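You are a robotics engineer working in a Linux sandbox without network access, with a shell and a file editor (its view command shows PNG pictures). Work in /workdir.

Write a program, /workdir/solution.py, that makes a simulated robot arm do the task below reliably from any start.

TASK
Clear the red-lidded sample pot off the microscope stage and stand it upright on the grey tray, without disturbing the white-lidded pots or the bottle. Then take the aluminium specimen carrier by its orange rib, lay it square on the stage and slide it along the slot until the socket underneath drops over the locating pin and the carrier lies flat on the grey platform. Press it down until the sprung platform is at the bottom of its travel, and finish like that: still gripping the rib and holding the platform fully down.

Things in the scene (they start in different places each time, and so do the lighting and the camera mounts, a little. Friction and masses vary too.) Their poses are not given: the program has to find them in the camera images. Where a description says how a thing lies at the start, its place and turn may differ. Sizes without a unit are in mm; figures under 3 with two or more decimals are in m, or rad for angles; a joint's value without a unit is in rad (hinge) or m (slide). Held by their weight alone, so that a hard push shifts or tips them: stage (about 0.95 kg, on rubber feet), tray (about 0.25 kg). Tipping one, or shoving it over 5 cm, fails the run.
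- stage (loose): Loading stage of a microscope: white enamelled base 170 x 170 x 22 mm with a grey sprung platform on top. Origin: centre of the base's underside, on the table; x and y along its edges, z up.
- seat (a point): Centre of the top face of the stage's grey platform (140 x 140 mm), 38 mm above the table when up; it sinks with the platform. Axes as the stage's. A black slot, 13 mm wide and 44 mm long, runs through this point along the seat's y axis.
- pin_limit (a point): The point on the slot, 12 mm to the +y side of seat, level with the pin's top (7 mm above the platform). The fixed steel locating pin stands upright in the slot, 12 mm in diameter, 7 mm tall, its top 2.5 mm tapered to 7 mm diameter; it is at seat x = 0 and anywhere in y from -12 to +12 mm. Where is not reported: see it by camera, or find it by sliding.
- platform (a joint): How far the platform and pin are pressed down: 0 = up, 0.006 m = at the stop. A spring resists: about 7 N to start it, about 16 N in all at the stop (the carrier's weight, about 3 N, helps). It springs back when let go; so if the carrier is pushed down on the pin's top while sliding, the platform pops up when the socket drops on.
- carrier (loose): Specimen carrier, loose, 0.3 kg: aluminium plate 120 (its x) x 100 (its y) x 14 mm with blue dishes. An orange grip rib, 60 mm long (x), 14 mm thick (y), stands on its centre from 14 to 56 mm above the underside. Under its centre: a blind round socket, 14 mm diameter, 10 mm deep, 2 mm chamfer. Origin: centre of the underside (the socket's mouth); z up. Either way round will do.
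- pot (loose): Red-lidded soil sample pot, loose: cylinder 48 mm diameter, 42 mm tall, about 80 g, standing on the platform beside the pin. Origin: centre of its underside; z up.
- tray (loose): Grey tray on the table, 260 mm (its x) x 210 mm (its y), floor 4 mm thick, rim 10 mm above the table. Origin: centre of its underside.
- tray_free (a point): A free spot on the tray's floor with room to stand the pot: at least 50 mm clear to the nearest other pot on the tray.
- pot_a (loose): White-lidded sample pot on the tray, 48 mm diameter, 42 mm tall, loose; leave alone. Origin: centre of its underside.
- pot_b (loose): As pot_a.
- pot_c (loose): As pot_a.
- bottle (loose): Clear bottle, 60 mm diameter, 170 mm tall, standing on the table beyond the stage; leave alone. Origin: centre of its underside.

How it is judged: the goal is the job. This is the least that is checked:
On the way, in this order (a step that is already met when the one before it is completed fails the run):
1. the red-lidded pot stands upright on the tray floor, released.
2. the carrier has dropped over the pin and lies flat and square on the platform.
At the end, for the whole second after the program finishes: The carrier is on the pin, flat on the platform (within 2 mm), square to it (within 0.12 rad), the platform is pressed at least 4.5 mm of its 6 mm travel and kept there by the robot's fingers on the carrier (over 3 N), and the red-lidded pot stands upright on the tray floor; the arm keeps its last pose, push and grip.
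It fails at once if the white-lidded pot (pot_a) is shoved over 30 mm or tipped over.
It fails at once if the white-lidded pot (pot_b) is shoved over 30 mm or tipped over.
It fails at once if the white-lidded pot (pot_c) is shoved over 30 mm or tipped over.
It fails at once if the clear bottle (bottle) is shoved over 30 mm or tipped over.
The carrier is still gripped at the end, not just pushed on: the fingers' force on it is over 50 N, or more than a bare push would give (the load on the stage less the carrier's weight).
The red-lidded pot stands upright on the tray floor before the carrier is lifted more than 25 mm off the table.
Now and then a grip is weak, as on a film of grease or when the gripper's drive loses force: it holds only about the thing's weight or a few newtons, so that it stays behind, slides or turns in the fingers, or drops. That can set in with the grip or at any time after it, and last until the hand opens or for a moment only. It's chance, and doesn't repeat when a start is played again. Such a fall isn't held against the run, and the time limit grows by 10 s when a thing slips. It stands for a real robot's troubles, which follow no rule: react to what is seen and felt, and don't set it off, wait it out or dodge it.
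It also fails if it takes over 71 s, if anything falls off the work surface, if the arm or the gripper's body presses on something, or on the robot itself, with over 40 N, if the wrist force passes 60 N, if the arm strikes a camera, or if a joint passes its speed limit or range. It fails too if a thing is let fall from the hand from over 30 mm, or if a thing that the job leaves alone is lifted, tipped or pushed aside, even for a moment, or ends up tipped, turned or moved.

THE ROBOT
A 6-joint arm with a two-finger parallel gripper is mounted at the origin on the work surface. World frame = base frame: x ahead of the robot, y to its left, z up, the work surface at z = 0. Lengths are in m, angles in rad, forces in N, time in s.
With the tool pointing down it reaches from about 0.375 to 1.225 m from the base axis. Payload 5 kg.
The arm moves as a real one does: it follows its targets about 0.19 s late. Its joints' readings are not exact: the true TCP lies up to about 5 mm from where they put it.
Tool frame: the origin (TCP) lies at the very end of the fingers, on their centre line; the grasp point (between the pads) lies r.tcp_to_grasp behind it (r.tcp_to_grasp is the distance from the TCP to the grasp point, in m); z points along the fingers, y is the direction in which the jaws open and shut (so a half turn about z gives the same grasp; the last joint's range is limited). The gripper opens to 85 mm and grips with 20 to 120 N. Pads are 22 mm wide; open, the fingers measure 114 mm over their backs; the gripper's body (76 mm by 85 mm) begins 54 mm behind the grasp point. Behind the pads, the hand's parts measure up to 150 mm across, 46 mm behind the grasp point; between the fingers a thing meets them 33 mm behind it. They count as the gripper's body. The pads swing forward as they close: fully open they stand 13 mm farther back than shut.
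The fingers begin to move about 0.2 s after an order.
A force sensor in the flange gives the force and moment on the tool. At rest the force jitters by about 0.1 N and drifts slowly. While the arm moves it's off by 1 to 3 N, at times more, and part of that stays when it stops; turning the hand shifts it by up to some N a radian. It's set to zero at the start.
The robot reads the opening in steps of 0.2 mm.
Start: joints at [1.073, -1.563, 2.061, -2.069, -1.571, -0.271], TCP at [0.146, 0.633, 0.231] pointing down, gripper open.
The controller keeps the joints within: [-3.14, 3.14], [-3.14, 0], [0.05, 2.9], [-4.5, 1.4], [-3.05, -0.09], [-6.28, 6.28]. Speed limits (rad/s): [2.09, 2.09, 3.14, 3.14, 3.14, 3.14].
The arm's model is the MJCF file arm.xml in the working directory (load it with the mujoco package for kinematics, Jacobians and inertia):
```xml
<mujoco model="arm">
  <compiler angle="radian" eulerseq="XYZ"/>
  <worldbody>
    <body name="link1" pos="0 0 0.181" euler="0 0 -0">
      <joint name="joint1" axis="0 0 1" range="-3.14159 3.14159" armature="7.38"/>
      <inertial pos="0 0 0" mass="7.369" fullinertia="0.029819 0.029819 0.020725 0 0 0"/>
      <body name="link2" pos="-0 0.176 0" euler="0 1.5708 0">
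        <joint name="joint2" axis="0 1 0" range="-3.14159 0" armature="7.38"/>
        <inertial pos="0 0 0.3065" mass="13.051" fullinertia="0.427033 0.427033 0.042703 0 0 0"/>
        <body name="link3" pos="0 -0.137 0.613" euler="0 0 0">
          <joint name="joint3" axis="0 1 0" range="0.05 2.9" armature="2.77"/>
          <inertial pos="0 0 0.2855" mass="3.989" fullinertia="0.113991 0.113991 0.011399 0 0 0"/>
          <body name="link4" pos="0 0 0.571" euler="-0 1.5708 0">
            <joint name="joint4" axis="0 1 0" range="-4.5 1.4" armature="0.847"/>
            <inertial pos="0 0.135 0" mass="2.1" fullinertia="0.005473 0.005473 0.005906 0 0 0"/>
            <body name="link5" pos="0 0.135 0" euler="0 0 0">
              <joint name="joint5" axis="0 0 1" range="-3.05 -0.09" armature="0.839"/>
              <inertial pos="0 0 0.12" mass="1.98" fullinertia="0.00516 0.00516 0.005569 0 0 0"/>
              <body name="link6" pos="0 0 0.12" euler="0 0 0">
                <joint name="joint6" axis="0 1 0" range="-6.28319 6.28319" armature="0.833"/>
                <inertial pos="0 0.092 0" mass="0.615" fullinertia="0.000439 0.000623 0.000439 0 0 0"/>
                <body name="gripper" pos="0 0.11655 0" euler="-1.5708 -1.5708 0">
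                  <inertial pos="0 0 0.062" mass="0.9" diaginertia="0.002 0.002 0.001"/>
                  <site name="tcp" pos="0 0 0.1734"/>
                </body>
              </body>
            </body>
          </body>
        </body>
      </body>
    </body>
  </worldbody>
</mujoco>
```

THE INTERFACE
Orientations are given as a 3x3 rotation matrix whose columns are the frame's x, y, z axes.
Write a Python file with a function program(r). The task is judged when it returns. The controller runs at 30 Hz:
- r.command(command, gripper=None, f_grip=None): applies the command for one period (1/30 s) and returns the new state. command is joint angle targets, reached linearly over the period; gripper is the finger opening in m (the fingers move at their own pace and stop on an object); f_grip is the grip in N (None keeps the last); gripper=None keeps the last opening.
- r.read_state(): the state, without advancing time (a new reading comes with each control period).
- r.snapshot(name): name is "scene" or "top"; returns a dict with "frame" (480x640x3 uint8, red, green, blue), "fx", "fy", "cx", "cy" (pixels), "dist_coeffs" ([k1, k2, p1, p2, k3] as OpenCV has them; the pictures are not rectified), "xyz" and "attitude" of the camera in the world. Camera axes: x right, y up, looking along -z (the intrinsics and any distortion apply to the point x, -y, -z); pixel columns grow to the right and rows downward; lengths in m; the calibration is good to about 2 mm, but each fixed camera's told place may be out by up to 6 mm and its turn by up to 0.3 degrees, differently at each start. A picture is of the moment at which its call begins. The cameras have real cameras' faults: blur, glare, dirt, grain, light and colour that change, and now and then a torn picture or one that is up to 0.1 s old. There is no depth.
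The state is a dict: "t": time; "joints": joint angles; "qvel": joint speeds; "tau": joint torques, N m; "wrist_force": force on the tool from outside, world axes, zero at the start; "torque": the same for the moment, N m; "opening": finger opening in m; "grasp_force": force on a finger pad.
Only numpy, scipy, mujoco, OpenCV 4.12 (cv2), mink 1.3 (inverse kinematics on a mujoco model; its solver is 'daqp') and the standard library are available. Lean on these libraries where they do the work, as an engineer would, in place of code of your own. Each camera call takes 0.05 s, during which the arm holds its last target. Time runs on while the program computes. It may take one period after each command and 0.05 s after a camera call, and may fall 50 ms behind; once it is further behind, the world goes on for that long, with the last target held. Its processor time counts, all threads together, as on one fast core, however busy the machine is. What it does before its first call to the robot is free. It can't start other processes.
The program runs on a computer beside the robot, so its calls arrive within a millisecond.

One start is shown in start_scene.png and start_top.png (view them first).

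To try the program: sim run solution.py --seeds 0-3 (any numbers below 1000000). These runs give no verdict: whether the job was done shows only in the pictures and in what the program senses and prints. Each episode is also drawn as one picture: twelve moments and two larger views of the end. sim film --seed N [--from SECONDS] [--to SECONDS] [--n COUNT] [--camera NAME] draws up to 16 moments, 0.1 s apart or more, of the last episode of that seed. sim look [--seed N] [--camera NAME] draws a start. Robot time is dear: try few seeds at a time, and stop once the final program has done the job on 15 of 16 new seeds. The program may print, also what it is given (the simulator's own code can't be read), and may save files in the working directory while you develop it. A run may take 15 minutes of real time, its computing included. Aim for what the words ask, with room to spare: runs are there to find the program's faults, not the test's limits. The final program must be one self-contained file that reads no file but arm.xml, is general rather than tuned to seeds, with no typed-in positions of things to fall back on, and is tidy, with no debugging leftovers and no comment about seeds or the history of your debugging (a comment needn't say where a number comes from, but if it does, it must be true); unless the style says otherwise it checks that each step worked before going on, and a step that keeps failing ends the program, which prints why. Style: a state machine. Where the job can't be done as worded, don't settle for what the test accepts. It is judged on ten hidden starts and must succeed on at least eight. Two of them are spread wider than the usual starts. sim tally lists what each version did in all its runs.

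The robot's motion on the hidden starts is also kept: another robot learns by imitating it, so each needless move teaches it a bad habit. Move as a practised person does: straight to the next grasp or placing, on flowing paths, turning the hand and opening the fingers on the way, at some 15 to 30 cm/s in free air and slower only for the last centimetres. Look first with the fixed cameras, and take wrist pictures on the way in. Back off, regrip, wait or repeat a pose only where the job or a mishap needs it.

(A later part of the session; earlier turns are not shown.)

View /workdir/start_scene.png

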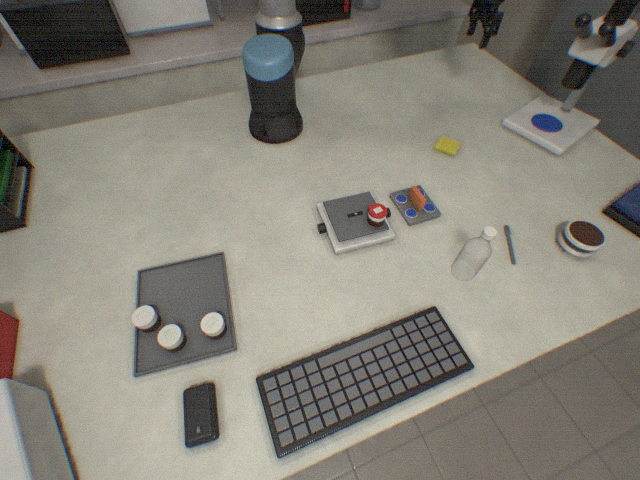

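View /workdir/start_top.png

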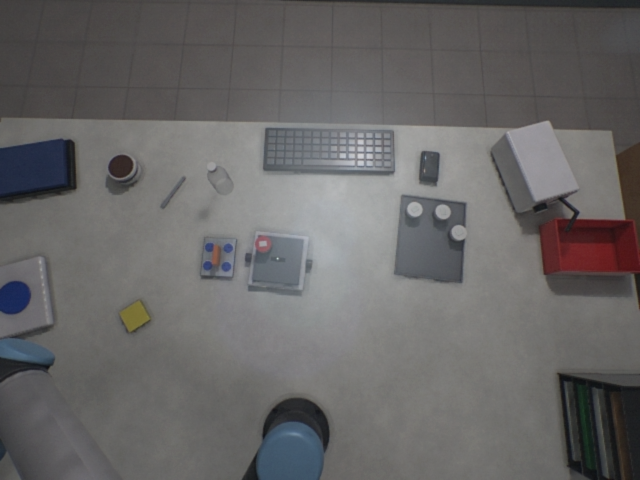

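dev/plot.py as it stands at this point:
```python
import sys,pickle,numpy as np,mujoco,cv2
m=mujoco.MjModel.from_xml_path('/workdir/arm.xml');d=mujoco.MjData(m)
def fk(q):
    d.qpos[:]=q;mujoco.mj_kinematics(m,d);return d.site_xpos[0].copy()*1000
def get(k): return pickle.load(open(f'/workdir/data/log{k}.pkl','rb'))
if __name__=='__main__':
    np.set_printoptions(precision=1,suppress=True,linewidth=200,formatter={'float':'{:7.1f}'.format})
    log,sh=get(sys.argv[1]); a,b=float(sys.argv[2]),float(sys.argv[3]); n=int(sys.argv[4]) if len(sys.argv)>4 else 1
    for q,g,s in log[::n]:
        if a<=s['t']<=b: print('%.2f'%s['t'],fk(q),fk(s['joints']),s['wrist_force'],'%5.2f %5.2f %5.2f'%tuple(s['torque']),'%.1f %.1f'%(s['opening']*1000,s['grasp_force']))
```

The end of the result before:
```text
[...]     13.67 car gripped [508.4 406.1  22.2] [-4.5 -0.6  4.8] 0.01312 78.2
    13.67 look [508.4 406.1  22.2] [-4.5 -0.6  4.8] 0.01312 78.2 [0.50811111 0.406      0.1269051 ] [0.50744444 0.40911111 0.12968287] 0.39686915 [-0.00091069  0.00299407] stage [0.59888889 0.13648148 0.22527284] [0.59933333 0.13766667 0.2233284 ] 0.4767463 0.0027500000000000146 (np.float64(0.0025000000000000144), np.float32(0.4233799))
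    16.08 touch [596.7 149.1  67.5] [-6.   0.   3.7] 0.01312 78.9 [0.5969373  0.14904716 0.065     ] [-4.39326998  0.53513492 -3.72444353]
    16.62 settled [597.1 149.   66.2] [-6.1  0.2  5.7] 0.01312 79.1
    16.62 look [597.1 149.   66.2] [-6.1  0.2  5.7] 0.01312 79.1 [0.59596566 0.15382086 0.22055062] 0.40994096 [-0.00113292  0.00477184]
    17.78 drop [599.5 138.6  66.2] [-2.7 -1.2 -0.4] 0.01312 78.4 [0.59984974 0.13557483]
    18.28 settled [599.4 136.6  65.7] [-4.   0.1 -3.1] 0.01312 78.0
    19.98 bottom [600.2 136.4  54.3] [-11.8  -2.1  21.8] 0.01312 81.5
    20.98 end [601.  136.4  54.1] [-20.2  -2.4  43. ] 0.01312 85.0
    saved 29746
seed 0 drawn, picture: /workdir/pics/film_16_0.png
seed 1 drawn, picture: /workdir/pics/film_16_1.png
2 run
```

```bash
cd /workdir/dev; python plot.py 31496 3.8 9.6 2; echo; python plot.py 31496 12.3 22 1; python - <<'E'
from plot import *
T=[]
for k in ('31496','29746'):
    log,sh=get(k)
    T.append(np.hstack([x['frame'] for n,t,x in (sh[7],sh[8],sh[9])]))
cv2.imwrite('../pics/a.png',np.vstack(T)[...,::-1])
E
```

View /workdir/pics/film_16_0.png

View /workdir/pics/a.png

```text
3.85 [  681.3   -46.0   115.1] [  656.2   -13.1   131.9] [    5.2    -5.7     0.8] -0.25 -0.19 -0.05 85.4 0.0
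3.92 [  687.6   -54.0   105.8] [  666.2   -25.8   126.3] [    4.9    -5.2    -0.5] -0.24 -0.22 -0.06 85.4 0.0
3.98 [  691.1   -58.4    95.0] [  675.0   -37.1   119.4] [    4.3    -5.5     1.3] -0.28 -0.24 -0.05 85.4 0.0
4.05 [  691.8   -59.3    84.4] [  682.0   -46.1   111.0] [    5.3    -6.0     0.5] -0.32 -0.27 -0.05 85.4 0.0
4.12 [  691.8   -59.3    75.2] [  686.7   -52.3   101.4] [    5.9    -7.0     0.3] -0.33 -0.29 -0.05 85.4 0.0
4.18 [  691.8   -59.3    67.5] [  689.3   -55.9    91.5] [    5.1    -6.7    -0.2] -0.27 -0.23 -0.05 85.4 0.0
4.25 [  691.8   -59.3    61.4] [  690.6   -57.7    82.1] [    5.3    -6.0     0.3] -0.24 -0.24 -0.06 85.4 0.0
4.32 [  691.8   -59.3    56.8] [  691.2   -58.5    73.8] [    4.4    -5.1    -0.5] -0.22 -0.19 -0.05 85.4 0.0
4.38 [  691.8   -59.3    53.9] [  691.5   -59.0    66.9] [    3.7    -5.1    -0.5] -0.21 -0.17 -0.06 85.4 0.0
4.45 [  691.8   -59.3    52.6] [  691.6   -59.1    61.4] [    5.0    -5.3    -0.8] -0.20 -0.19 -0.06 85.4 0.0
4.52 [  691.8   -59.3    52.0] [  691.6   -59.2    57.4] [    4.4    -5.5    -0.3] -0.20 -0.17 -0.05 85.4 0.0
4.58 [  691.8   -59.3    52.0] [  691.6   -59.3    54.8] [    4.7    -5.4    -0.3] -0.20 -0.16 -0.05 85.4 0.0
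4.65 [  691.8   -59.3    52.0] [  691.7   -59.3    53.4] [    4.4    -5.4    -0.3] -0.19 -0.17 -0.06 85.4 0.0
4.72 [  691.8   -59.3    52.0] [  691.7   -59.3    52.7] [    4.5    -5.2     0.2] -0.20 -0.19 -0.06 82.0 0.0
4.78 [  691.8   -59.3    52.0] [  691.7   -59.3    52.3] [    4.3    -5.4    -0.1] -0.19 -0.17 -0.05 73.1 0.0
4.85 [  691.8   -59.3    52.0] [  691.8   -59.3    52.1] [    4.5    -5.6    -0.0] -0.20 -0.18 -0.06 64.0 0.0
4.92 [  691.8   -59.3    52.0] [  691.8   -59.3    52.1] [    4.6    -5.2     0.1] -0.19 -0.18 -0.06 54.1 0.0
4.98 [  691.8   -59.3    52.0] [  691.8   -59.4    52.1] [    2.9    -4.9     6.0] -0.09  0.29 -0.05 47.1 34.9
5.05 [  691.8   -59.3    52.0] [  691.9   -59.4    52.2] [    3.3    -5.2     3.5] -0.13  0.07 -0.05 47.1 34.8
5.12 [  691.8   -59.3    52.0] [  691.9   -59.4    52.2] [    3.4    -5.2     3.5] -0.13  0.08 -0.04 47.1 34.8
5.18 [  691.8   -59.3    52.0] [  691.9   -59.4    52.2] [    3.5    -5.1     3.4] -0.12  0.09 -0.06 47.1 34.8
5.25 [  691.8   -59.3    52.0] [  691.9   -59.4    52.2] [    3.2    -5.5     3.5] -0.13  0.10 -0.05 47.1 34.8
5.32 [  691.8   -59.3    52.0] [  691.9   -59.4    52.2] [    3.2    -5.3     3.6] -0.12  0.09 -0.05 47.1 34.8
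5.38 [  691.8   -59.3    52.0] [  691.9   -59.4    52.2] [    3.5    -5.2     3.7] -0.11  0.10 -0.05 47.1 34.8
5.45 [  691.8   -59.3    52.0] [  691.9   -59.4    52.2] [    3.3    -5.2     3.7] -0.12  0.10 -0.05 47.1 34.8
5.57 [  691.8   -59.3    52.9] [  691.9   -59.4    52.2] [    3.3    -5.3     3.6] -0.12  0.09 -0.05 47.1 34.8
5.63 [  691.8   -59.3    55.5] [  691.9   -59.4    52.3] [    4.4    -5.5    -0.6] -0.21 -0.23 -0.04 47.1 34.6
5.70 [  691.8   -59.3    61.5] [  691.7   -59.3    52.9] [    4.4    -5.6    -1.9] -0.21 -0.18 -0.04 47.1 34.5
5.77 [  691.5   -59.6    70.6] [  691.5   -59.3    55.1] [    4.6    -5.3    -2.2] -0.19 -0.18 -0.06 47.1 34.5
5.83 [  687.3   -63.1    79.9] [  691.4   -59.3    59.7] [    5.2    -5.2    -2.8] -0.17 -0.22 -0.06 47.1 34.5
5.90 [  679.0   -70.3    87.1] [  690.5   -60.2    66.6] [    5.1    -5.7    -1.2] -0.09 -0.28 -0.05 47.1 34.5
5.97 [  667.3   -80.2    92.3] [  687.4   -63.1    74.3] [    6.5    -4.2    -0.3] -0.06 -0.34 -0.05 47.1 34.5
6.03 [  653.6   -91.9    95.9] [  681.2   -68.5    81.5] [    6.4    -4.1    -0.9] -0.04 -0.36 -0.05 47.1 34.5
6.10 [  639.7  -103.7    98.0] [  672.2   -76.6    87.6] [    5.9    -3.7    -0.2] -0.09 -0.30 -0.06 47.1 34.5
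6.17 [  625.7  -115.7    99.2] [  660.8   -86.4    92.2] [    5.2    -5.2    -0.1] -0.13 -0.28 -0.06 47.1 34.5
6.23 [  611.7  -127.6    99.9] [  648.2   -97.4    95.5] [    4.3    -5.3    -0.7] -0.16 -0.22 -0.06 47.1 34.5
6.30 [  597.7  -139.6   100.0] [  634.8  -108.9    97.6] [    3.9    -5.8    -0.8] -0.16 -0.19 -0.06 47.1 34.5
6.37 [  583.6  -151.6   100.0] [  621.1  -120.6    98.8] [    4.7    -5.4    -1.3] -0.18 -0.21 -0.06 47.1 34.5
6.43 [  569.6  -163.5   100.0] [  607.2  -132.4    99.5] [    4.6    -5.2    -1.7] -0.19 -0.21 -0.06 47.1 34.5
6.50 [  555.6  -175.5   100.0] [  593.2  -144.4    99.9] [    3.6    -5.5    -1.7] -0.19 -0.17 -0.07 47.1 34.5
6.57 [  541.5  -187.4   100.0] [  579.2  -156.3   100.0] [    4.0    -6.0    -1.5] -0.18 -0.20 -0.06 47.1 34.5
6.63 [  527.5  -199.4   100.0] [  565.2  -168.2   100.1] [    4.7    -5.0    -1.3] -0.19 -0.19 -0.06 47.1 34.5
6.70 [  513.5  -211.4   100.0] [  551.2  -180.2   100.1] [    6.4    -5.1    -0.5] -0.19 -0.21 -0.06 47.1 34.5
6.77 [  499.5  -223.3   100.0] [  537.2  -192.2   100.1] [    4.9    -5.8    -1.8] -0.19 -0.19 -0.05 47.1 34.5
6.83 [  485.4  -235.3   100.0] [  523.1  -204.1   100.1] [    5.3    -5.6    -1.1] -0.21 -0.19 -0.05 47.1 34.5
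6.90 [  471.4  -247.2   100.0] [  509.1  -216.1   100.1] [    4.4    -5.4     0.8] -0.19 -0.20 -0.05 47.1 34.5
6.97 [  457.4  -259.2   100.0] [  495.1  -228.0   100.1] [    4.9    -5.1    -1.1] -0.20 -0.18 -0.06 47.1 34.5
7.03 [  443.4  -271.2   100.0] [  481.1  -240.0   100.1] [    5.6    -5.9    -0.9] -0.21 -0.18 -0.05 47.1 34.5
7.10 [  429.3  -283.1   100.0] [  467.1  -251.9   100.1] [    5.1    -4.6    -0.5] -0.19 -0.18 -0.06 47.1 34.5
7.17 [  415.3  -295.1   100.0] [  453.1  -263.9   100.1] [    5.2    -3.7     0.2] -0.18 -0.20 -0.06 47.1 34.5
7.23 [  401.3  -307.1    99.8] [  439.1  -275.8   100.0] [    5.1    -3.8    -1.6] -0.18 -0.20 -0.06 47.1 34.5
7.30 [  387.3  -319.0    99.1] [  425.1  -287.8   100.0] [    5.0    -5.5    -1.5] -0.22 -0.19 -0.08 47.1 34.5
7.37 [  373.3  -330.9    97.5] [  411.1  -299.7    99.8] [    5.4    -4.8    -0.7] -0.18 -0.19 -0.06 47.1 34.5
7.43 [  359.6  -342.6    94.9] [  397.1  -311.7    99.1] [    4.9    -4.9    -0.8] -0.22 -0.19 -0.06 47.1 34.5
7.50 [  347.2  -353.2    91.1] [  383.2  -323.6    97.9] [    4.9    -4.9    -0.4] -0.22 -0.19 -0.06 47.1 34.5
7.57 [  336.3  -362.5    85.6] [  369.7  -335.1    95.8] [    4.9    -5.1    -1.4] -0.25 -0.14 -0.07 47.1 34.5
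7.63 [  327.6  -369.8    77.9] [  357.0  -345.9    92.5] [    3.9    -5.3    -0.8] -0.26 -0.12 -0.06 47.1 34.5
7.70 [  322.4  -374.3    67.9] [  345.6  -355.6    87.6] [    4.1    -5.2    -1.1] -0.30 -0.08 -0.05 47.1 34.5
7.77 [  321.1  -375.4    57.2] [  336.1  -363.6    81.0] [    3.7    -5.6    -0.3] -0.33 -0.05 -0.07 47.1 34.5
7.83 [  321.1  -375.4    47.9] [  329.4  -369.3    72.7] [    4.0    -5.4    -0.1] -0.33 -0.04 -0.05 47.1 34.5
7.90 [  321.1  -375.4    40.1] [  325.4  -372.5    63.5] [    4.2    -5.0    -0.5] -0.29 -0.08 -0.07 47.1 34.5
7.97 [  321.1  -375.4    33.8] [  323.2  -374.0    54.4] [    4.3    -5.7    -0.9] -0.26 -0.13 -0.05 47.1 34.5
8.03 [  321.1  -375.4    29.1] [  322.2  -374.8    46.2] [    4.6    -5.7    -1.5] -0.23 -0.16 -0.05 47.1 34.5
8.10 [  321.1  -375.4    25.8] [  321.6  -375.1    39.2] [    4.8    -5.0    -1.1] -0.20 -0.17 -0.06 47.1 34.5
8.17 [  321.1  -375.4    24.0] [  321.3  -375.2    33.6] [    3.9    -5.5    -1.2] -0.23 -0.17 -0.06 47.1 34.5
8.23 [  321.1  -375.4    23.0] [  321.2  -375.2    29.4] [    4.3    -5.6    -0.7] -0.21 -0.16 -0.06 47.1 34.5
8.30 [  321.1  -375.4    22.0] [  321.1  -375.2    26.6] [    4.8    -5.4    -0.9] -0.21 -0.17 -0.06 47.1 34.5
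8.37 [  321.1  -375.4    21.0] [  321.1  -375.2    24.6] [    4.6    -6.0    -1.1] -0.23 -0.18 -0.07 47.1 34.5
8.43 [  321.1  -375.4    20.0] [  321.1  -375.3    23.1] [    4.2    -5.7    -0.7] -0.22 -0.17 -0.05 47.1 34.5
8.50 [  321.1  -375.4    19.0] [  321.1  -375.3    21.8] [    5.0    -5.1    -0.9] -0.21 -0.19 -0.04 47.1 34.5
8.57 [  321.1  -375.4    18.0] [  321.1  -375.3    20.7] [    4.8    -5.2    -0.9] -0.21 -0.19 -0.04 47.1 34.5
8.63 [  321.1  -375.4    17.0] [  321.1  -375.3    19.7] [    4.5    -5.8    -1.3] -0.23 -0.17 -0.06 47.1 34.5
8.70 [  321.1  -375.4    16.0] [  321.1  -375.3    18.6] [    4.5    -5.4    -0.7] -0.20 -0.18 -0.05 47.1 34.5
8.77 [  321.1  -375.4    15.0] [  321.1  -375.3    17.6] [    5.1    -5.3    -1.1] -0.22 -0.18 -0.05 47.1 34.5
8.83 [  321.2  -375.4    17.2] [  321.3  -375.9    17.1] [    1.8     2.4    31.5]  1.58  0.57 -0.06 47.1 37.5
8.90 [  321.2  -375.4    17.2] [  321.6  -376.6    17.1] [    2.2     1.5    28.5]  1.38  0.48 -0.05 47.1 37.2
8.97 [  321.2  -375.4    17.2] [  321.5  -376.5    17.3] [    4.9    -7.5     7.5] -0.93 -0.33 -0.04 47.1 35.2
9.03 [  321.2  -375.4    17.2] [  321.4  -376.2    17.3] [    4.7    -7.0     5.0] -0.73 -0.26 -0.04 47.1 34.9
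9.10 [  321.2  -375.4    17.2] [  321.2  -375.6    17.1] [    4.1    -5.2    -0.1] -0.19 -0.16 -0.05 55.4 0.0
9.17 [  321.2  -375.4    17.2] [  321.2  -375.4    17.1] [    4.4    -5.4     0.1] -0.20 -0.16 -0.06 64.9 0.0
9.23 [  321.2  -375.4    17.2] [  321.2  -375.4    17.2] [    4.3    -5.5     0.2] -0.21 -0.17 -0.05 74.0 0.0
9.30 [  321.2  -375.4    17.2] [  321.2  -375.4    17.2] [    4.4    -5.6     0.2] -0.21 -0.17 -0.07 74.9 0.0
9.37 [  321.2  -375.4    17.2] [  321.2  -375.4    17.2] [    4.6    -5.5     0.1] -0.21 -0.15 -0.05 74.9 0.0
9.43 [  321.2  -375.4    17.2] [  321.2  -375.4    17.2] [    4.5    -5.6     0.1] -0.22 -0.16 -0.05 74.9 0.0
9.50 [  321.2  -375.4    17.2] [  321.2  -375.4    17.2] [    4.3    -5.6    -0.0] -0.21 -0.16 -0.05 74.9 0.0
9.57 [  321.2  -375.4    18.1] [  321.2  -375.4    17.2] [    4.4    -5.5     0.3] -0.22 -0.18 -0.05 74.9 0.0

12.30 [  449.3   224.5    65.0] [  444.9   199.4    86.5] [    4.2    -3.2     0.2] -0.02 -0.20 -0.03 74.9 0.0
12.33 [  449.3   224.8    59.5] [  446.1   205.2    83.3] [    4.9    -3.1     1.7] -0.00 -0.19 -0.04 74.9 0.0
12.37 [  449.3   224.8    54.3] [  447.1   210.1    79.5] [    4.7    -2.7     0.3]  0.02 -0.20 -0.03 74.9 0.0
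12.40 [  449.3   224.8    49.5] [  447.9   214.1    75.2] [    3.9    -2.6    -0.3]  0.01 -0.21 -0.04 74.9 0.0
12.43 [  449.3   224.8    45.1] [  448.5   217.1    70.6] [    4.7    -2.6     0.6]  0.01 -0.22 -0.04 74.9 0.0
12.47 [  449.3   224.8    41.1] [  448.8   219.3    65.9] [    4.4    -2.5     0.6] -0.04 -0.20 -0.04 74.9 0.0
12.50 [  449.3   224.8    37.5] [  449.1   220.9    61.1] [    4.6    -2.8    -0.0] -0.05 -0.19 -0.05 74.9 0.0
12.53 [  449.3   224.8    34.2] [  449.2   222.1    56.4] [    4.4    -2.3     0.2] -0.07 -0.17 -0.05 74.9 0.0
12.57 [  449.3   224.8    31.4] [  449.3   222.9    51.9] [    4.6    -2.7    -0.0] -0.10 -0.19 -0.04 74.9 0.0
12.60 [  449.3   224.8    28.9] [  449.3   223.5    47.7] [    4.8    -3.3     0.2] -0.11 -0.17 -0.04 74.9 0.0
12.63 [  449.3   224.8    26.8] [  449.3   223.9    43.7] [    3.8    -3.7     0.4] -0.12 -0.17 -0.05 74.9 0.0
12.67 [  449.3   224.8    25.1] [  449.3   224.1    40.1] [    3.9    -4.4    -0.6] -0.13 -0.18 -0.04 74.9 0.0
12.70 [  449.3   224.8    23.9] [  449.3   224.3    36.8] [    4.5    -4.5    -0.2] -0.12 -0.18 -0.05 74.9 0.0
12.73 [  449.3   224.8    23.2] [  449.3   224.5    33.9] [    4.0    -4.3     0.0] -0.13 -0.16 -0.04 74.9 0.0
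12.77 [  449.3   224.8    22.6] [  449.3   224.6    31.3] [    4.5    -3.8    -0.3] -0.13 -0.19 -0.05 74.9 0.0
12.80 [  449.3   224.8    22.0] [  449.3   224.6    29.2] [    4.6    -3.7    -0.4] -0.13 -0.19 -0.03 74.9 0.0
12.83 [  449.3   224.8    22.0] [  449.2   224.7    27.4] [    4.3    -4.4     0.3] -0.16 -0.17 -0.06 74.9 0.0
12.87 [  449.3   224.8    22.0] [  449.3   224.7    26.0] [    4.2    -4.5    -0.0] -0.15 -0.17 -0.05 74.9 0.0
12.90 [  449.3   224.8    22.0] [  449.3   224.7    24.9] [    4.3    -4.3    -0.3] -0.15 -0.15 -0.04 74.9 0.0
12.93 [  449.3   224.8    22.0] [  449.2   224.7    24.1] [    4.3    -4.4    -0.0] -0.15 -0.16 -0.04 74.9 0.0
12.97 [  449.3   224.8    22.0] [  449.2   224.7    23.4] [    4.6    -4.7     0.5] -0.15 -0.17 -0.04 74.9 0.0
13.00 [  449.3   224.8    22.0] [  449.3   224.7    23.0] [    4.8    -4.4     0.2] -0.14 -0.18 -0.05 74.9 0.0
13.03 [  449.3   224.8    22.0] [  449.3   224.8    22.7] [    4.8    -4.3     0.1] -0.14 -0.20 -0.05 71.5 0.0
13.07 [  449.3   224.8    22.0] [  449.3   224.8    22.5] [    5.0    -4.1     0.4] -0.15 -0.18 -0.04 66.9 0.0
13.10 [  449.3   224.8    22.0] [  449.3   224.8    22.3] [    4.8    -4.0     0.1] -0.13 -0.18 -0.05 62.2 0.0
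13.13 [  449.3   224.8    22.0] [  449.3   224.8    22.2] [    4.6    -4.1     0.6] -0.14 -0.17 -0.05 57.2 0.0
13.17 [  449.3   224.8    22.0] [  449.3   224.8    22.1] [    4.6    -4.0     0.5] -0.15 -0.17 -0.04 52.3 0.0
13.20 [  449.3   224.8    22.0] [  449.3   224.8    22.1] [    4.7    -4.1     0.6] -0.14 -0.19 -0.05 47.2 0.0
13.23 [  449.3   224.8    22.0] [  449.3   224.8    22.1] [    4.7    -4.2     0.3] -0.14 -0.17 -0.04 42.1 0.0
13.27 [  449.3   224.8    22.0] [  449.3   224.8    22.0] [    4.5    -4.2     0.3] -0.16 -0.16 -0.04 36.9 0.0
13.30 [  449.3   224.8    22.0] [  449.3   224.8    22.0] [    4.5    -4.5    -0.0] -0.15 -0.18 -0.05 31.8 0.0
13.33 [  449.3   224.8    22.0] [  449.3   224.8    22.0] [    4.3    -4.3     0.2] -0.15 -0.16 -0.04 26.7 0.0
13.37 [  449.3   224.8    22.0] [  449.3   224.8    22.0] [    4.3    -4.3     0.4] -0.16 -0.17 -0.04 21.8 0.0
13.40 [  449.3   224.8    22.0] [  449.4   224.7    22.0] [    4.8    -7.2     1.5] -0.78 -0.30 -0.05 16.7 0.8
13.43 [  449.3   224.8    22.0] [  449.5   224.8    22.1] [    6.1    -2.3     4.4]  0.43 -0.43 -0.02 13.1 77.8
13.47 [  449.3   224.8    22.0] [  449.6   224.8    22.2] [    4.2    -4.3     3.0] -0.08 -0.07 -0.01 13.1 78.0
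13.50 [  449.3   224.8    22.0] [  449.6   224.8    22.2] [    4.3    -4.6     4.3] -0.01 -0.08 -0.03 13.1 78.1
13.53 [  449.3   224.8    22.0] [  449.6   224.8    22.2] [    4.2    -4.5     4.3] -0.01 -0.04 -0.01 13.1 78.1
13.57 [  449.3   224.8    22.0] [  449.6   224.8    22.2] [    3.9    -4.5     4.4] -0.00 -0.02 -0.02 13.1 78.1
13.60 [  449.3   224.8    22.0] [  449.6   224.8    22.2] [    4.0    -4.7     4.5]  0.01 -0.02 -0.03 13.1 78.1
13.63 [  449.3   224.8    22.0] [  449.6   224.8    22.2] [    4.1    -4.6     4.6] -0.00 -0.03 -0.02 13.1 78.1
13.67 [  449.3   224.8    22.0] [  449.6   224.8    22.2] [    4.2    -4.5     4.5]  0.01 -0.03 -0.02 13.1 78.1
13.70 [  449.3   224.8    22.0] [  449.6   224.8    22.2] [    4.2    -4.5     4.5] -0.00 -0.03 -0.03 13.1 78.1
13.73 [  449.3   224.8    22.0] [  449.6   224.8    22.2] [    4.2    -4.5     4.6] -0.01 -0.01 -0.03 13.1 78.1
13.77 [  449.3   224.8    22.0] [  449.6   224.8    22.2] [    4.0    -4.5     4.6]  0.01 -0.02 -0.03 13.1 78.1
13.80 [  449.3   224.8    22.0] [  449.6   224.8    22.2] [    4.0    -4.6     4.5]  0.00 -0.02 -0.03 13.1 78.1
13.83 [  449.3   224.8    22.0] [  449.6   224.8    22.2] [    3.9    -4.6     4.5]  0.00 -0.03 -0.04 13.1 78.1
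13.87 [  449.3   224.8    22.0] [  449.6   224.8    22.2] [    4.0    -4.6     4.6]  0.01 -0.03 -0.02 13.1 78.1
13.90 [  449.3   224.8    22.0] [  449.6   224.8    22.2] [    4.0    -4.6     4.6] -0.01 -0.02 -0.03 13.1 78.1
13.93 [  449.3   224.8    22.0] [  449.6   224.8    22.2] [    4.2    -4.4     4.7] -0.00 -0.02 -0.03 13.1 78.1
< truncated lines 138-222 >
...-0.07 13.1 77.8
16.85 [  662.2   -94.1    66.0] [  661.9   -94.0    68.5] [    4.5    -6.5    -2.4] -0.23 -0.17 -0.07 13.1 77.8
16.88 [  662.2   -94.1    65.5] [  661.9   -94.0    68.0] [    4.5    -6.6     1.7] -0.17 -0.03 -0.06 13.1 78.5
16.92 [  662.2   -94.1    66.5] [  662.1   -94.1    67.6] [    3.6    -6.4     4.6] -0.13  0.25 -0.08 13.1 78.9
16.95 [  662.2   -94.1    66.5] [  662.2   -94.1    67.3] [    3.3    -6.6     4.6] -0.10  0.28 -0.09 13.1 79.0
16.98 [  662.2   -94.1    66.5] [  662.2   -94.1    67.0] [    3.4    -6.3     5.3] -0.11  0.28 -0.09 13.1 79.1
17.02 [  662.2   -94.1    66.5] [  662.3   -94.2    66.9] [    3.1    -6.3     5.4] -0.12  0.29 -0.08 13.1 79.1
17.05 [  662.2   -94.1    66.5] [  662.3   -94.2    66.8] [    3.0    -6.3     5.8] -0.09  0.37 -0.10 13.1 79.1
17.08 [  662.2   -94.1    66.5] [  662.3   -94.2    66.8] [    3.1    -6.2     6.1] -0.10  0.32 -0.09 13.1 79.1
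17.12 [  662.2   -94.1    66.5] [  662.3   -94.2    66.8] [    2.9    -6.1     6.0] -0.09  0.37 -0.08 13.1 79.1
17.15 [  662.2   -94.1    66.5] [  662.3   -94.2    66.8] [    2.7    -6.3     5.9] -0.10  0.38 -0.09 13.1 79.1
17.18 [  662.2   -94.1    66.5] [  662.3   -94.2    66.8] [    2.8    -6.2     5.9] -0.08  0.38 -0.09 13.1 79.1
17.22 [  662.2   -94.1    66.5] [  662.3   -94.2    66.8] [    2.8    -6.1     5.9] -0.08  0.39 -0.09 13.1 79.1
17.25 [  662.2   -94.1    66.5] [  662.3   -94.2    66.7] [    2.5    -6.0     5.9] -0.09  0.40 -0.08 13.1 79.1
17.28 [  662.2   -94.1    66.5] [  662.3   -94.2    66.7] [    3.1    -6.1     5.9] -0.13  0.29 -0.08 13.1 79.1
17.32 [  662.2   -94.1    66.5] [  662.4   -94.2    66.8] [    3.1    -6.3     5.9] -0.10  0.35 -0.08 13.1 79.1
17.35 [  662.2   -94.1    66.5] [  662.4   -94.2    66.8] [    3.0    -6.2     5.8] -0.10  0.33 -0.10 13.1 79.1
17.38 [  662.2   -94.1    66.5] [  662.4   -94.2    66.8] [    3.1    -6.3     5.9] -0.09  0.33 -0.09 13.1 79.1
17.42 [  662.2   -94.1    66.5] [  662.4   -94.2    66.8] [    2.9    -6.3     5.7] -0.11  0.33 -0.08 13.1 79.1
17.55 [  661.8   -94.4    66.5] [  662.4   -94.2    66.8] [    3.1    -6.2     5.7] -0.10  0.35 -0.08 13.1 79.1
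17.58 [  661.5   -94.6    66.5] [  662.4   -94.2    66.8] [    3.0    -6.1     5.8] -0.07  0.31 -0.08 13.1 79.1
17.62 [  661.2   -94.8    66.5] [  662.3   -94.2    66.8] [    3.5    -5.6     5.6]  0.09  0.16 -0.08 13.1 79.1
17.65 [  660.9   -95.1    66.5] [  662.3   -94.3    66.8] [    4.4    -5.2     5.3]  0.22 -0.13 -0.09 13.1 79.1
17.68 [  660.6   -95.3    66.5] [  662.2   -94.4    66.8] [    4.8    -5.0     5.5]  0.17 -0.36 -0.07 13.1 79.1
17.72 [  660.2   -95.5    66.5] [  662.0   -94.5    66.9] [    5.1    -4.7     5.4]  0.12 -0.48 -0.06 13.1 79.1
17.75 [  659.9   -95.8    66.5] [  661.9   -94.7    66.9] [    5.4    -5.1     5.4]  0.09 -0.51 -0.06 13.1 79.1
17.78 [  659.6   -96.0    66.5] [  661.6   -94.9    66.9] [    5.5    -5.2     5.5]  0.06 -0.53 -0.06 13.1 79.1
17.82 [  659.3   -96.3    66.5] [  661.4   -95.2    66.9] [    5.6    -5.3     5.4]  0.05 -0.54 -0.06 13.1 79.1
17.85 [  658.9   -96.5    66.5] [  661.1   -95.4    66.9] [    5.8    -4.9     4.8]  0.04 -0.54 -0.05 13.1 79.1
17.88 [  658.6   -96.7    66.5] [  660.8   -95.6    66.9] [    5.9    -5.2     4.7]  0.01 -0.56 -0.07 13.1 79.1
17.92 [  658.3   -97.0    66.5] [  660.5   -95.8    66.9] [    6.1    -5.1     4.9]  0.01 -0.56 -0.06 13.1 79.1
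17.95 [  658.0   -97.2    66.5] [  660.2   -96.1    66.9] [    6.1    -5.2     5.2]  0.01 -0.57 -0.05 13.1 79.1
17.98 [  657.7   -97.4    66.5] [  659.8   -96.3    66.9] [    5.8    -5.4     5.0]  0.01 -0.55 -0.06 13.1 79.1
18.02 [  657.3   -97.7    66.5] [  659.5   -96.5    66.9] [    6.0    -5.4     4.7]  0.01 -0.56 -0.06 13.1 79.1
18.05 [  657.0   -97.9    66.5] [  659.2   -96.8    66.9] [    6.4    -5.4     4.9]  0.02 -0.56 -0.06 13.1 79.1
18.08 [  656.7   -98.2    66.5] [  658.8   -97.0    66.9] [    5.4    -6.4     4.4] -0.36 -0.23 -0.06 13.1 79.0
18.12 [  656.4   -98.4    66.5] [  658.4   -97.3    66.8] [    5.2    -8.2    -0.8] -0.85 -0.21 -0.07 13.1 78.3
18.15 [  656.4   -98.4    66.5] [  657.9   -97.5    66.6] [    5.1    -8.0    -1.3] -0.73 -0.27 -0.07 13.1 78.2
18.18 [  656.4   -98.4    66.5] [  657.5   -97.7    66.5] [    5.1    -7.9    -2.1] -0.63 -0.29 -0.06 13.1 78.2
18.22 [  656.4   -98.4    66.5] [  657.2   -97.9    66.5] [    4.8    -8.0    -2.0] -0.59 -0.29 -0.06 13.1 78.2
18.25 [  656.4   -98.4    66.5] [  656.9   -98.0    66.4] [    4.7    -7.8    -2.0] -0.52 -0.30 -0.07 13.1 78.1
18.28 [  656.4   -98.4    66.5] [  656.7   -98.1    66.4] [    5.5    -7.6    -2.4] -0.51 -0.35 -0.07 13.1 78.1
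18.32 [  656.4   -98.4    66.5] [  656.6   -98.2    66.4] [    5.4    -7.8    -2.2] -0.50 -0.37 -0.06 13.1 78.1
18.35 [  656.4   -98.4    66.5] [  656.5   -98.3    66.4] [    5.4    -7.8    -2.3] -0.49 -0.36 -0.06 13.1 78.1
18.38 [  656.4   -98.4    66.5] [  656.5   -98.3    66.4] [    5.6    -7.4    -2.1] -0.48 -0.37 -0.07 13.1 78.1
18.42 [  656.4   -98.4    66.5] [  656.4   -98.3    66.4] [    5.4    -7.7    -2.2] -0.47 -0.37 -0.06 13.1 78.1
18.45 [  656.4   -98.4    66.5] [  656.4   -98.4    66.4] [    5.3    -7.8    -2.1] -0.46 -0.38 -0.07 13.1 78.1
18.48 [  656.4   -98.4    66.5] [  656.4   -98.4    66.4] [    5.4    -7.7    -2.1] -0.46 -0.40 -0.07 13.1 78.1
18.52 [  656.4   -98.4    66.5] [  656.3   -98.4    66.4] [    5.6    -7.7    -2.0] -0.46 -0.39 -0.06 13.1 78.1
18.55 [  656.4   -98.4    66.5] [  656.3   -98.4    66.4] [    5.6    -7.6    -2.0] -0.47 -0.39 -0.06 13.1 78.1
18.58 [  656.4   -98.4    66.5] [  656.3   -98.4    66.4] [    5.6    -7.7    -1.9] -0.46 -0.39 -0.08 13.1 78.1
18.62 [  656.4   -98.4    66.5] [  656.3   -98.4    66.4] [    5.4    -7.7    -1.9] -0.45 -0.38 -0.06 13.1 78.1
18.65 [  656.4   -98.4    66.2] [  656.3   -98.4    66.4] [    5.6    -7.5    -2.2] -0.44 -0.40 -0.07 13.1 78.1
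18.68 [  656.4   -98.4    65.9] [  656.3   -98.4    66.4] [    5.4    -7.5    -1.9] -0.47 -0.38 -0.08 13.1 78.1
18.72 [  656.4   -98.4    65.7] [  656.3   -98.4    66.4] [    5.3    -7.6    -1.6] -0.46 -0.37 -0.08 13.1 78.1
18.75 [  656.4   -98.4    65.4] [  656.3   -98.4    66.3] [    5.3    -7.8    -1.5] -0.51 -0.35 -0.06 13.1 78.2
18.78 [  656.4   -98.4    65.1] [  656.4   -98.4    66.2] [    5.4    -7.7    -0.9] -0.57 -0.36 -0.07 13.1 78.2
18.82 [  656.4   -98.4    64.9] [  656.4   -98.5    66.0] [    5.3    -7.8    -0.7] -0.67 -0.38 -0.08 13.1 78.2
18.85 [  656.4   -98.4    64.6] [  656.4   -98.5    65.9] [    5.6    -8.6    -0.1] -0.79 -0.41 -0.08 13.1 78.2
18.88 [  656.4   -98.4    64.3] [  656.5   -98.5    65.7] [    6.0    -9.0     0.6] -0.91 -0.45 -0.08 13.1 78.2
18.92 [  656.4   -98.4    64.1] [  656.5   -98.6    65.6] [    6.0    -9.4     1.1] -1.03 -0.48 -0.08 13.1 78.5
18.95 [  656.4   -98.4    63.8] [  656.6   -98.6    65.4] [    6.1    -9.8     1.6] -1.18 -0.50 -0.08 13.1 78.7
18.98 [  656.4   -98.4    63.5] [  656.7   -98.7    65.2] [    6.2   -10.5     1.5] -1.35 -0.56 -0.08 13.1 78.7
19.02 [  656.4   -98.4    63.3] [  656.7   -98.7    64.9] [    6.5   -10.2    -2.6] -1.15 -0.66 -0.07 13.1 78.1
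19.05 [  656.4   -98.4    63.0] [  656.6   -98.7    64.6] [    6.9   -10.2    -2.3] -1.21 -0.70 -0.08 13.1 78.1
19.08 [  656.4   -98.4    62.7] [  656.5   -98.6    64.3] [    6.5    -9.9    -2.3] -1.20 -0.70 -0.07 13.1 78.1
19.12 [  656.4   -98.4    62.5] [  656.5   -98.6    64.0] [    6.6    -9.6    -1.7] -1.20 -0.73 -0.07 13.1 78.1
19.15 [  656.4   -98.4    62.2] [  656.5   -98.6    63.7] [    6.8    -9.9    -2.1] -1.21 -0.73 -0.09 13.1 78.1
19.18 [  656.4   -98.4    61.9] [  656.5   -98.6    63.4] [    6.1    -9.7    -2.0] -1.22 -0.71 -0.06 13.1 78.1
19.22 [  656.4   -98.4    61.7] [  656.5   -98.6    63.2] [    6.4    -9.2    -1.8] -1.20 -0.72 -0.06 13.1 78.1
19.25 [  656.4   -98.4    61.4] [  656.5   -98.6    62.9] [    6.3    -9.4    -1.9] -1.21 -0.72 -0.07 13.1 78.1
19.28 [  656.4   -98.4    61.1] [  656.5   -98.6    62.6] [    6.1    -9.5    -2.2] -1.21 -0.72 -0.06 13.1 78.1
19.32 [  656.4   -98.4    60.9] [  656.5   -98.6    62.4] [    6.1    -9.7    -2.3] -1.22 -0.70 -0.07 13.1 78.1
19.35 [  656.4   -98.4    60.6] [  656.5   -98.6    62.1] [    5.9    -9.9    -2.6] -1.23 -0.67 -0.07 13.1 78.1
19.38 [  656.4   -98.4    60.3] [  656.5   -98.6    61.8] [    5.8    -9.7    -2.4] -1.22 -0.69 -0.07 13.1 78.1
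19.42 [  656.4   -98.4    60.1] [  656.5   -98.6    61.6] [    6.1    -9.9    -2.2] -1.23 -0.69 -0.06 13.1 78.1
19.45 [  656.4   -98.4    59.8] [  656.5   -98.6    61.3] [    6.1    -9.7    -2.0] -1.22 -0.70 -0.08 13.1 78.1
19.48 [  656.4   -98.4    59.5] [  656.5   -98.7    61.1] [    4.5   -10.3     3.0] -1.15 -0.22 -0.06 13.1 78.9
19.52 [  656.4   -98.4    59.3] [  656.6   -98.7    60.9] [    3.8    -9.5     4.7] -0.86  0.03 -0.02 13.1 79.0
19.55 [  656.4   -98.4    59.0] [  656.6   -98.7    60.7] [    3.7    -9.5     4.5] -0.85  0.09 -0.02 13.1 79.1
19.58 [  656.4   -98.4    58.7] [  656.7   -98.7    60.5] [    4.0    -9.2     5.0] -0.83  0.09 -0.04 13.1 79.1
19.62 [  656.4   -98.4    58.5] [  656.7   -98.7    60.2] [    3.8    -9.1     5.6] -0.80  0.11 -0.03 13.1 79.2
19.65 [  656.4   -98.4    58.2] [  656.7   -98.7    60.0] [    3.4    -9.0     6.2] -0.77  0.16 -0.02 13.1 79.2
19.68 [  656.4   -98.4    57.9] [  656.7   -98.7    59.7] [    3.1    -9.1     6.5] -0.75  0.19 -0.03 13.1 79.3
19.72 [  656.4   -98.4    57.7] [  656.7   -98.7    59.5] [    2.8    -9.3     7.0] -0.72  0.23 -0.02 13.1 79.3
19.75 [  656.4   -98.4    57.4] [  656.7   -98.7    59.2] [    2.7    -9.2     7.1] -0.69  0.27 -0.03 13.1 79.4
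19.78 [  656.4   -98.4    57.1] [  656.7   -98.7    59.0] [    3.0    -9.1     7.5] -0.66  0.31 -0.03 13.1 79.4
19.82 [  656.4   -98.4    56.9] [  656.7   -98.7    58.7] [    2.4    -9.4     7.9] -0.64  0.34 -0.02 13.1 79.5
19.85 [  656.4   -98.4    56.6] [  656.8   -98.7    58.5] [    2.3    -9.2     7.8] -0.60  0.36 -0.03 13.1 79.5
19.88 [  656.4   -98.4    56.3] [  656.8   -98.7    58.2] [    2.1    -8.9     8.3] -0.57  0.42 -0.03 13.1 79.6
19.92 [  656.4   -98.4    56.1] [  656.8   -98.7    58.0] [    2.4    -9.0     8.8] -0.56  0.43 -0.03 13.1 79.6
19.95 [  656.4   -98.4    55.8] [  656.8   -98.7    57.8] [    1.9    -9.0     9.3] -0.53  0.46 -0.04 13.1 79.7
19.98 [  656.4   -98.4    55.5] [  656.8   -98.7    57.5] [    2.0    -8.8     9.7] -0.50  0.49 -0.03 13.1 79.7
20.02 [  656.4   -98.4    55.3] [  656.8   -98.7    57.3] [    1.9    -8.3     9.7] -0.47  0.51 -0.04 13.1 79.8
20.05 [  656.4   -98.4    55.0] [  656.8   -98.7    57.0] [    1.7    -8.3    10.1] -0.44  0.54 -0.04 13.1 79.8
20.08 [  656.4   -98.4    54.7] [  656.8   -98.7    56.7] [    1.7    -7.8    10.4] -0.40  0.58 -0.03 13.1 79.9
20.12 [  656.4   -98.4    54.5] [  656.9   -98.7    56.5] [    1.6    -7.9    11.1] -0.37  0.60 -0.04 13.1 79.9
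20.15 [  656.4   -98.4    54.2] [  656.9   -98.7    56.3] [    1.8    -8.1    11.5] -0.35  0.64 -0.05 13.1 80.0
20.18 [  656.4   -98.4    53.9] [  656.9   -98.8    56.0] [    1.6    -8.0    11.7] -0.34  0.67 -0.06 13.1 80.0
20.22 [  656.4   -98.4    53.7] [  656.9   -98.7    55.8] [    1.2    -8.1    12.1] -0.32  0.69 -0.04 13.1 80.1
20.25 [  656.4   -98.4    53.4] [  656.9   -98.7    55.5] [    1.3    -7.9    12.1] -0.30  0.72 -0.05 13.1 80.1
20.28 [  656.4   -98.4    53.1] [  656.9   -98.8    55.3] [    1.0    -8.2    12.7] -0.27  0.77 -0.05 13.1 80.1
20.32 [  656.4   -98.4    52.9] [  656.9   -98.8    55.0] [    1.3    -7.9    13.2] -0.24  0.79 -0.07 13.1 80.2
20.35 [  656.4   -98.4    52.6] [  657.0   -98.8    54.8] [   -1.6    -6.8    21.8]  0.09  1.50 -0.07 13.1 81.3
20.38 [  656.4   -98.4    52.6] [  657.2   -98.8    54.7] [   -1.9    -6.0    25.3]  0.36  1.72 -0.06 13.1 81.8
20.42 [  656.4   -98.4    52.6] [  657.3   -98.9    54.7] [   -2.7    -5.3    29.0]  0.54  1.98 -0.07 13.1 82.4
20.45 [  656.4   -98.4    52.6] [  657.5   -98.9    54.7] [   -3.2    -4.8    31.5]  0.66  2.20 -0.09 13.1 82.7
20.48 [  656.4   -98.4    52.6] [  657.6   -98.9    54.6] [   -3.7    -4.6    33.5]  0.75  2.42 -0.09 13.1 83.0
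20.52 [  656.4   -98.4    52.6] [  657.7   -99.0    54.6] [   -4.5    -4.5    35.1]  0.81  2.60 -0.09 13.1 83.3
20.55 [  656.4   -98.4    52.6] [  657.7   -99.0    54.6] [   -4.8    -4.4    35.9]  0.84  2.74 -0.09 13.1 83.4
20.58 [  656.4   -98.4    52.6] [  657.8   -99.0    54.6] [   -5.0    -4.1    36.8]  0.87  2.82 -0.08 13.1 83.5
20.62 [  656.4   -98.4    52.6] [  657.8   -99.0    54.6] [   -5.2    -4.1    37.0]  0.89  2.89 -0.10 13.1 83.6
20.65 [  656.4   -98.4    52.6] [  657.8   -99.0    54.6] [   -5.3    -4.1    37.4]  0.89  2.93 -0.09 13.1 83.7
20.68 [  656.4   -98.4    52.6] [  657.8   -99.0    54.6] [   -5.4    -4.2    37.7]  0.92  2.97 -0.09 13.1 83.7
20.72 [  656.4   -98.4    52.6] [  657.8   -99.0    54.6] [   -5.5    -4.0    37.8]  0.91  2.98 -0.08 13.1 83.7
20.75 [  656.4   -98.4    52.6] [  657.8   -99.0    54.6] [   -5.4    -4.1    37.9]  0.92  3.01 -0.10 13.1 83.7
20.78 [  656.4   -98.4    52.6] [  657.8   -99.0    54.6] [   -5.6    -4.1    37.8]  0.92  3.00 -0.08 13.1 83.7
20.82 [  656.4   -98.4    52.6] [  657.9   -99.0    54.6] [   -5.5    -4.0    38.0]  0.93  3.01 -0.09 13.1 83.8
20.85 [  656.4   -98.4    52.6] [  657.8   -99.0    54.6] [   -5.7    -4.1    38.2]  0.93  3.03 -0.09 13.1 83.8
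20.88 [  656.4   -98.4    52.6] [  657.9   -99.0    54.6] [   -5.7    -4.1    38.2]  0.94  3.03 -0.09 13.1 83.8
20.92 [  656.4   -98.4    52.6] [  657.8   -99.0    54.6] [   -5.9    -3.8    38.1]  0.93  3.05 -0.09 13.1 83.8
20.95 [  656.4   -98.4    52.6] [  657.8   -99.0    54.6] [   -5.6    -3.8    38.2]  0.92  3.06 -0.09 13.1 83.8
20.98 [  656.4   -98.4    52.6] [  657.8   -99.1    54.6] [   -5.7    -4.1    38.3]  0.92  3.04 -0.09 13.1 83.8
21.02 [  656.4   -98.4    52.6] [  657.9   -99.0    54.6] [   -5.9    -3.9    38.2]  0.93  3.04 -0.08 13.1 83.8
21.05 [  656.4   -98.4    52.6] [  657.9   -99.0    54.6] [   -5.7    -4.0    38.2]  0.92  3.04 -0.09 13.1 83.8
21.08 [  656.4   -98.4    52.6] [  657.9   -99.0    54.6] [   -5.7    -4.1    38.0]  0.93  3.04 -0.08 13.1 83.8
21.12 [  656.4   -98.4    52.6] [  657.8   -99.0    54.6] [   -5.8    -3.8    37.9]  0.92  3.05 -0.11 13.1 83.8
21.15 [  656.4   -98.4    52.6] [  657.8   -99.0    54.6] [   -5.6    -3.9    38.0]  0.93  3.05 -0.08 13.1 83.8
21.18 [  656.4   -98.4    52.6] [  657.9   -99.0    54.6] [   -5.8    -3.8    38.1]  0.92  3.05 -0.09 13.1 83.8
21.22 [  656.4   -98.4    52.6] [  657.8   -99.0    54.6] [   -5.5    -4.1    38.2]  0.94  3.03 -0.09 13.1 83.8
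21.25 [  656.4   -98.4    52.6] [  657.8   -99.0    54.6] [   -5.7    -4.0    38.0]  0.93  3.04 -0.09 13.1 83.8
21.28 [  656.4   -98.4    52.6] [  657.8   -99.0    54.6] [   -5.7    -3.8    38.2]  0.93  3.04 -0.09 13.1 83.8
21.32 [  656.4   -98.4    52.6] [  657.9   -99.0    54.6] [   -5.7    -3.8    37.8]  0.92  3.04 -0.08 13.1 83.8
21.35 [  656.4   -98.4    52.6] [  657.8   -99.0    54.6] [   -5.8    -4.1    38.0]  0.93  3.04 -0.09 13.1 83.8
```

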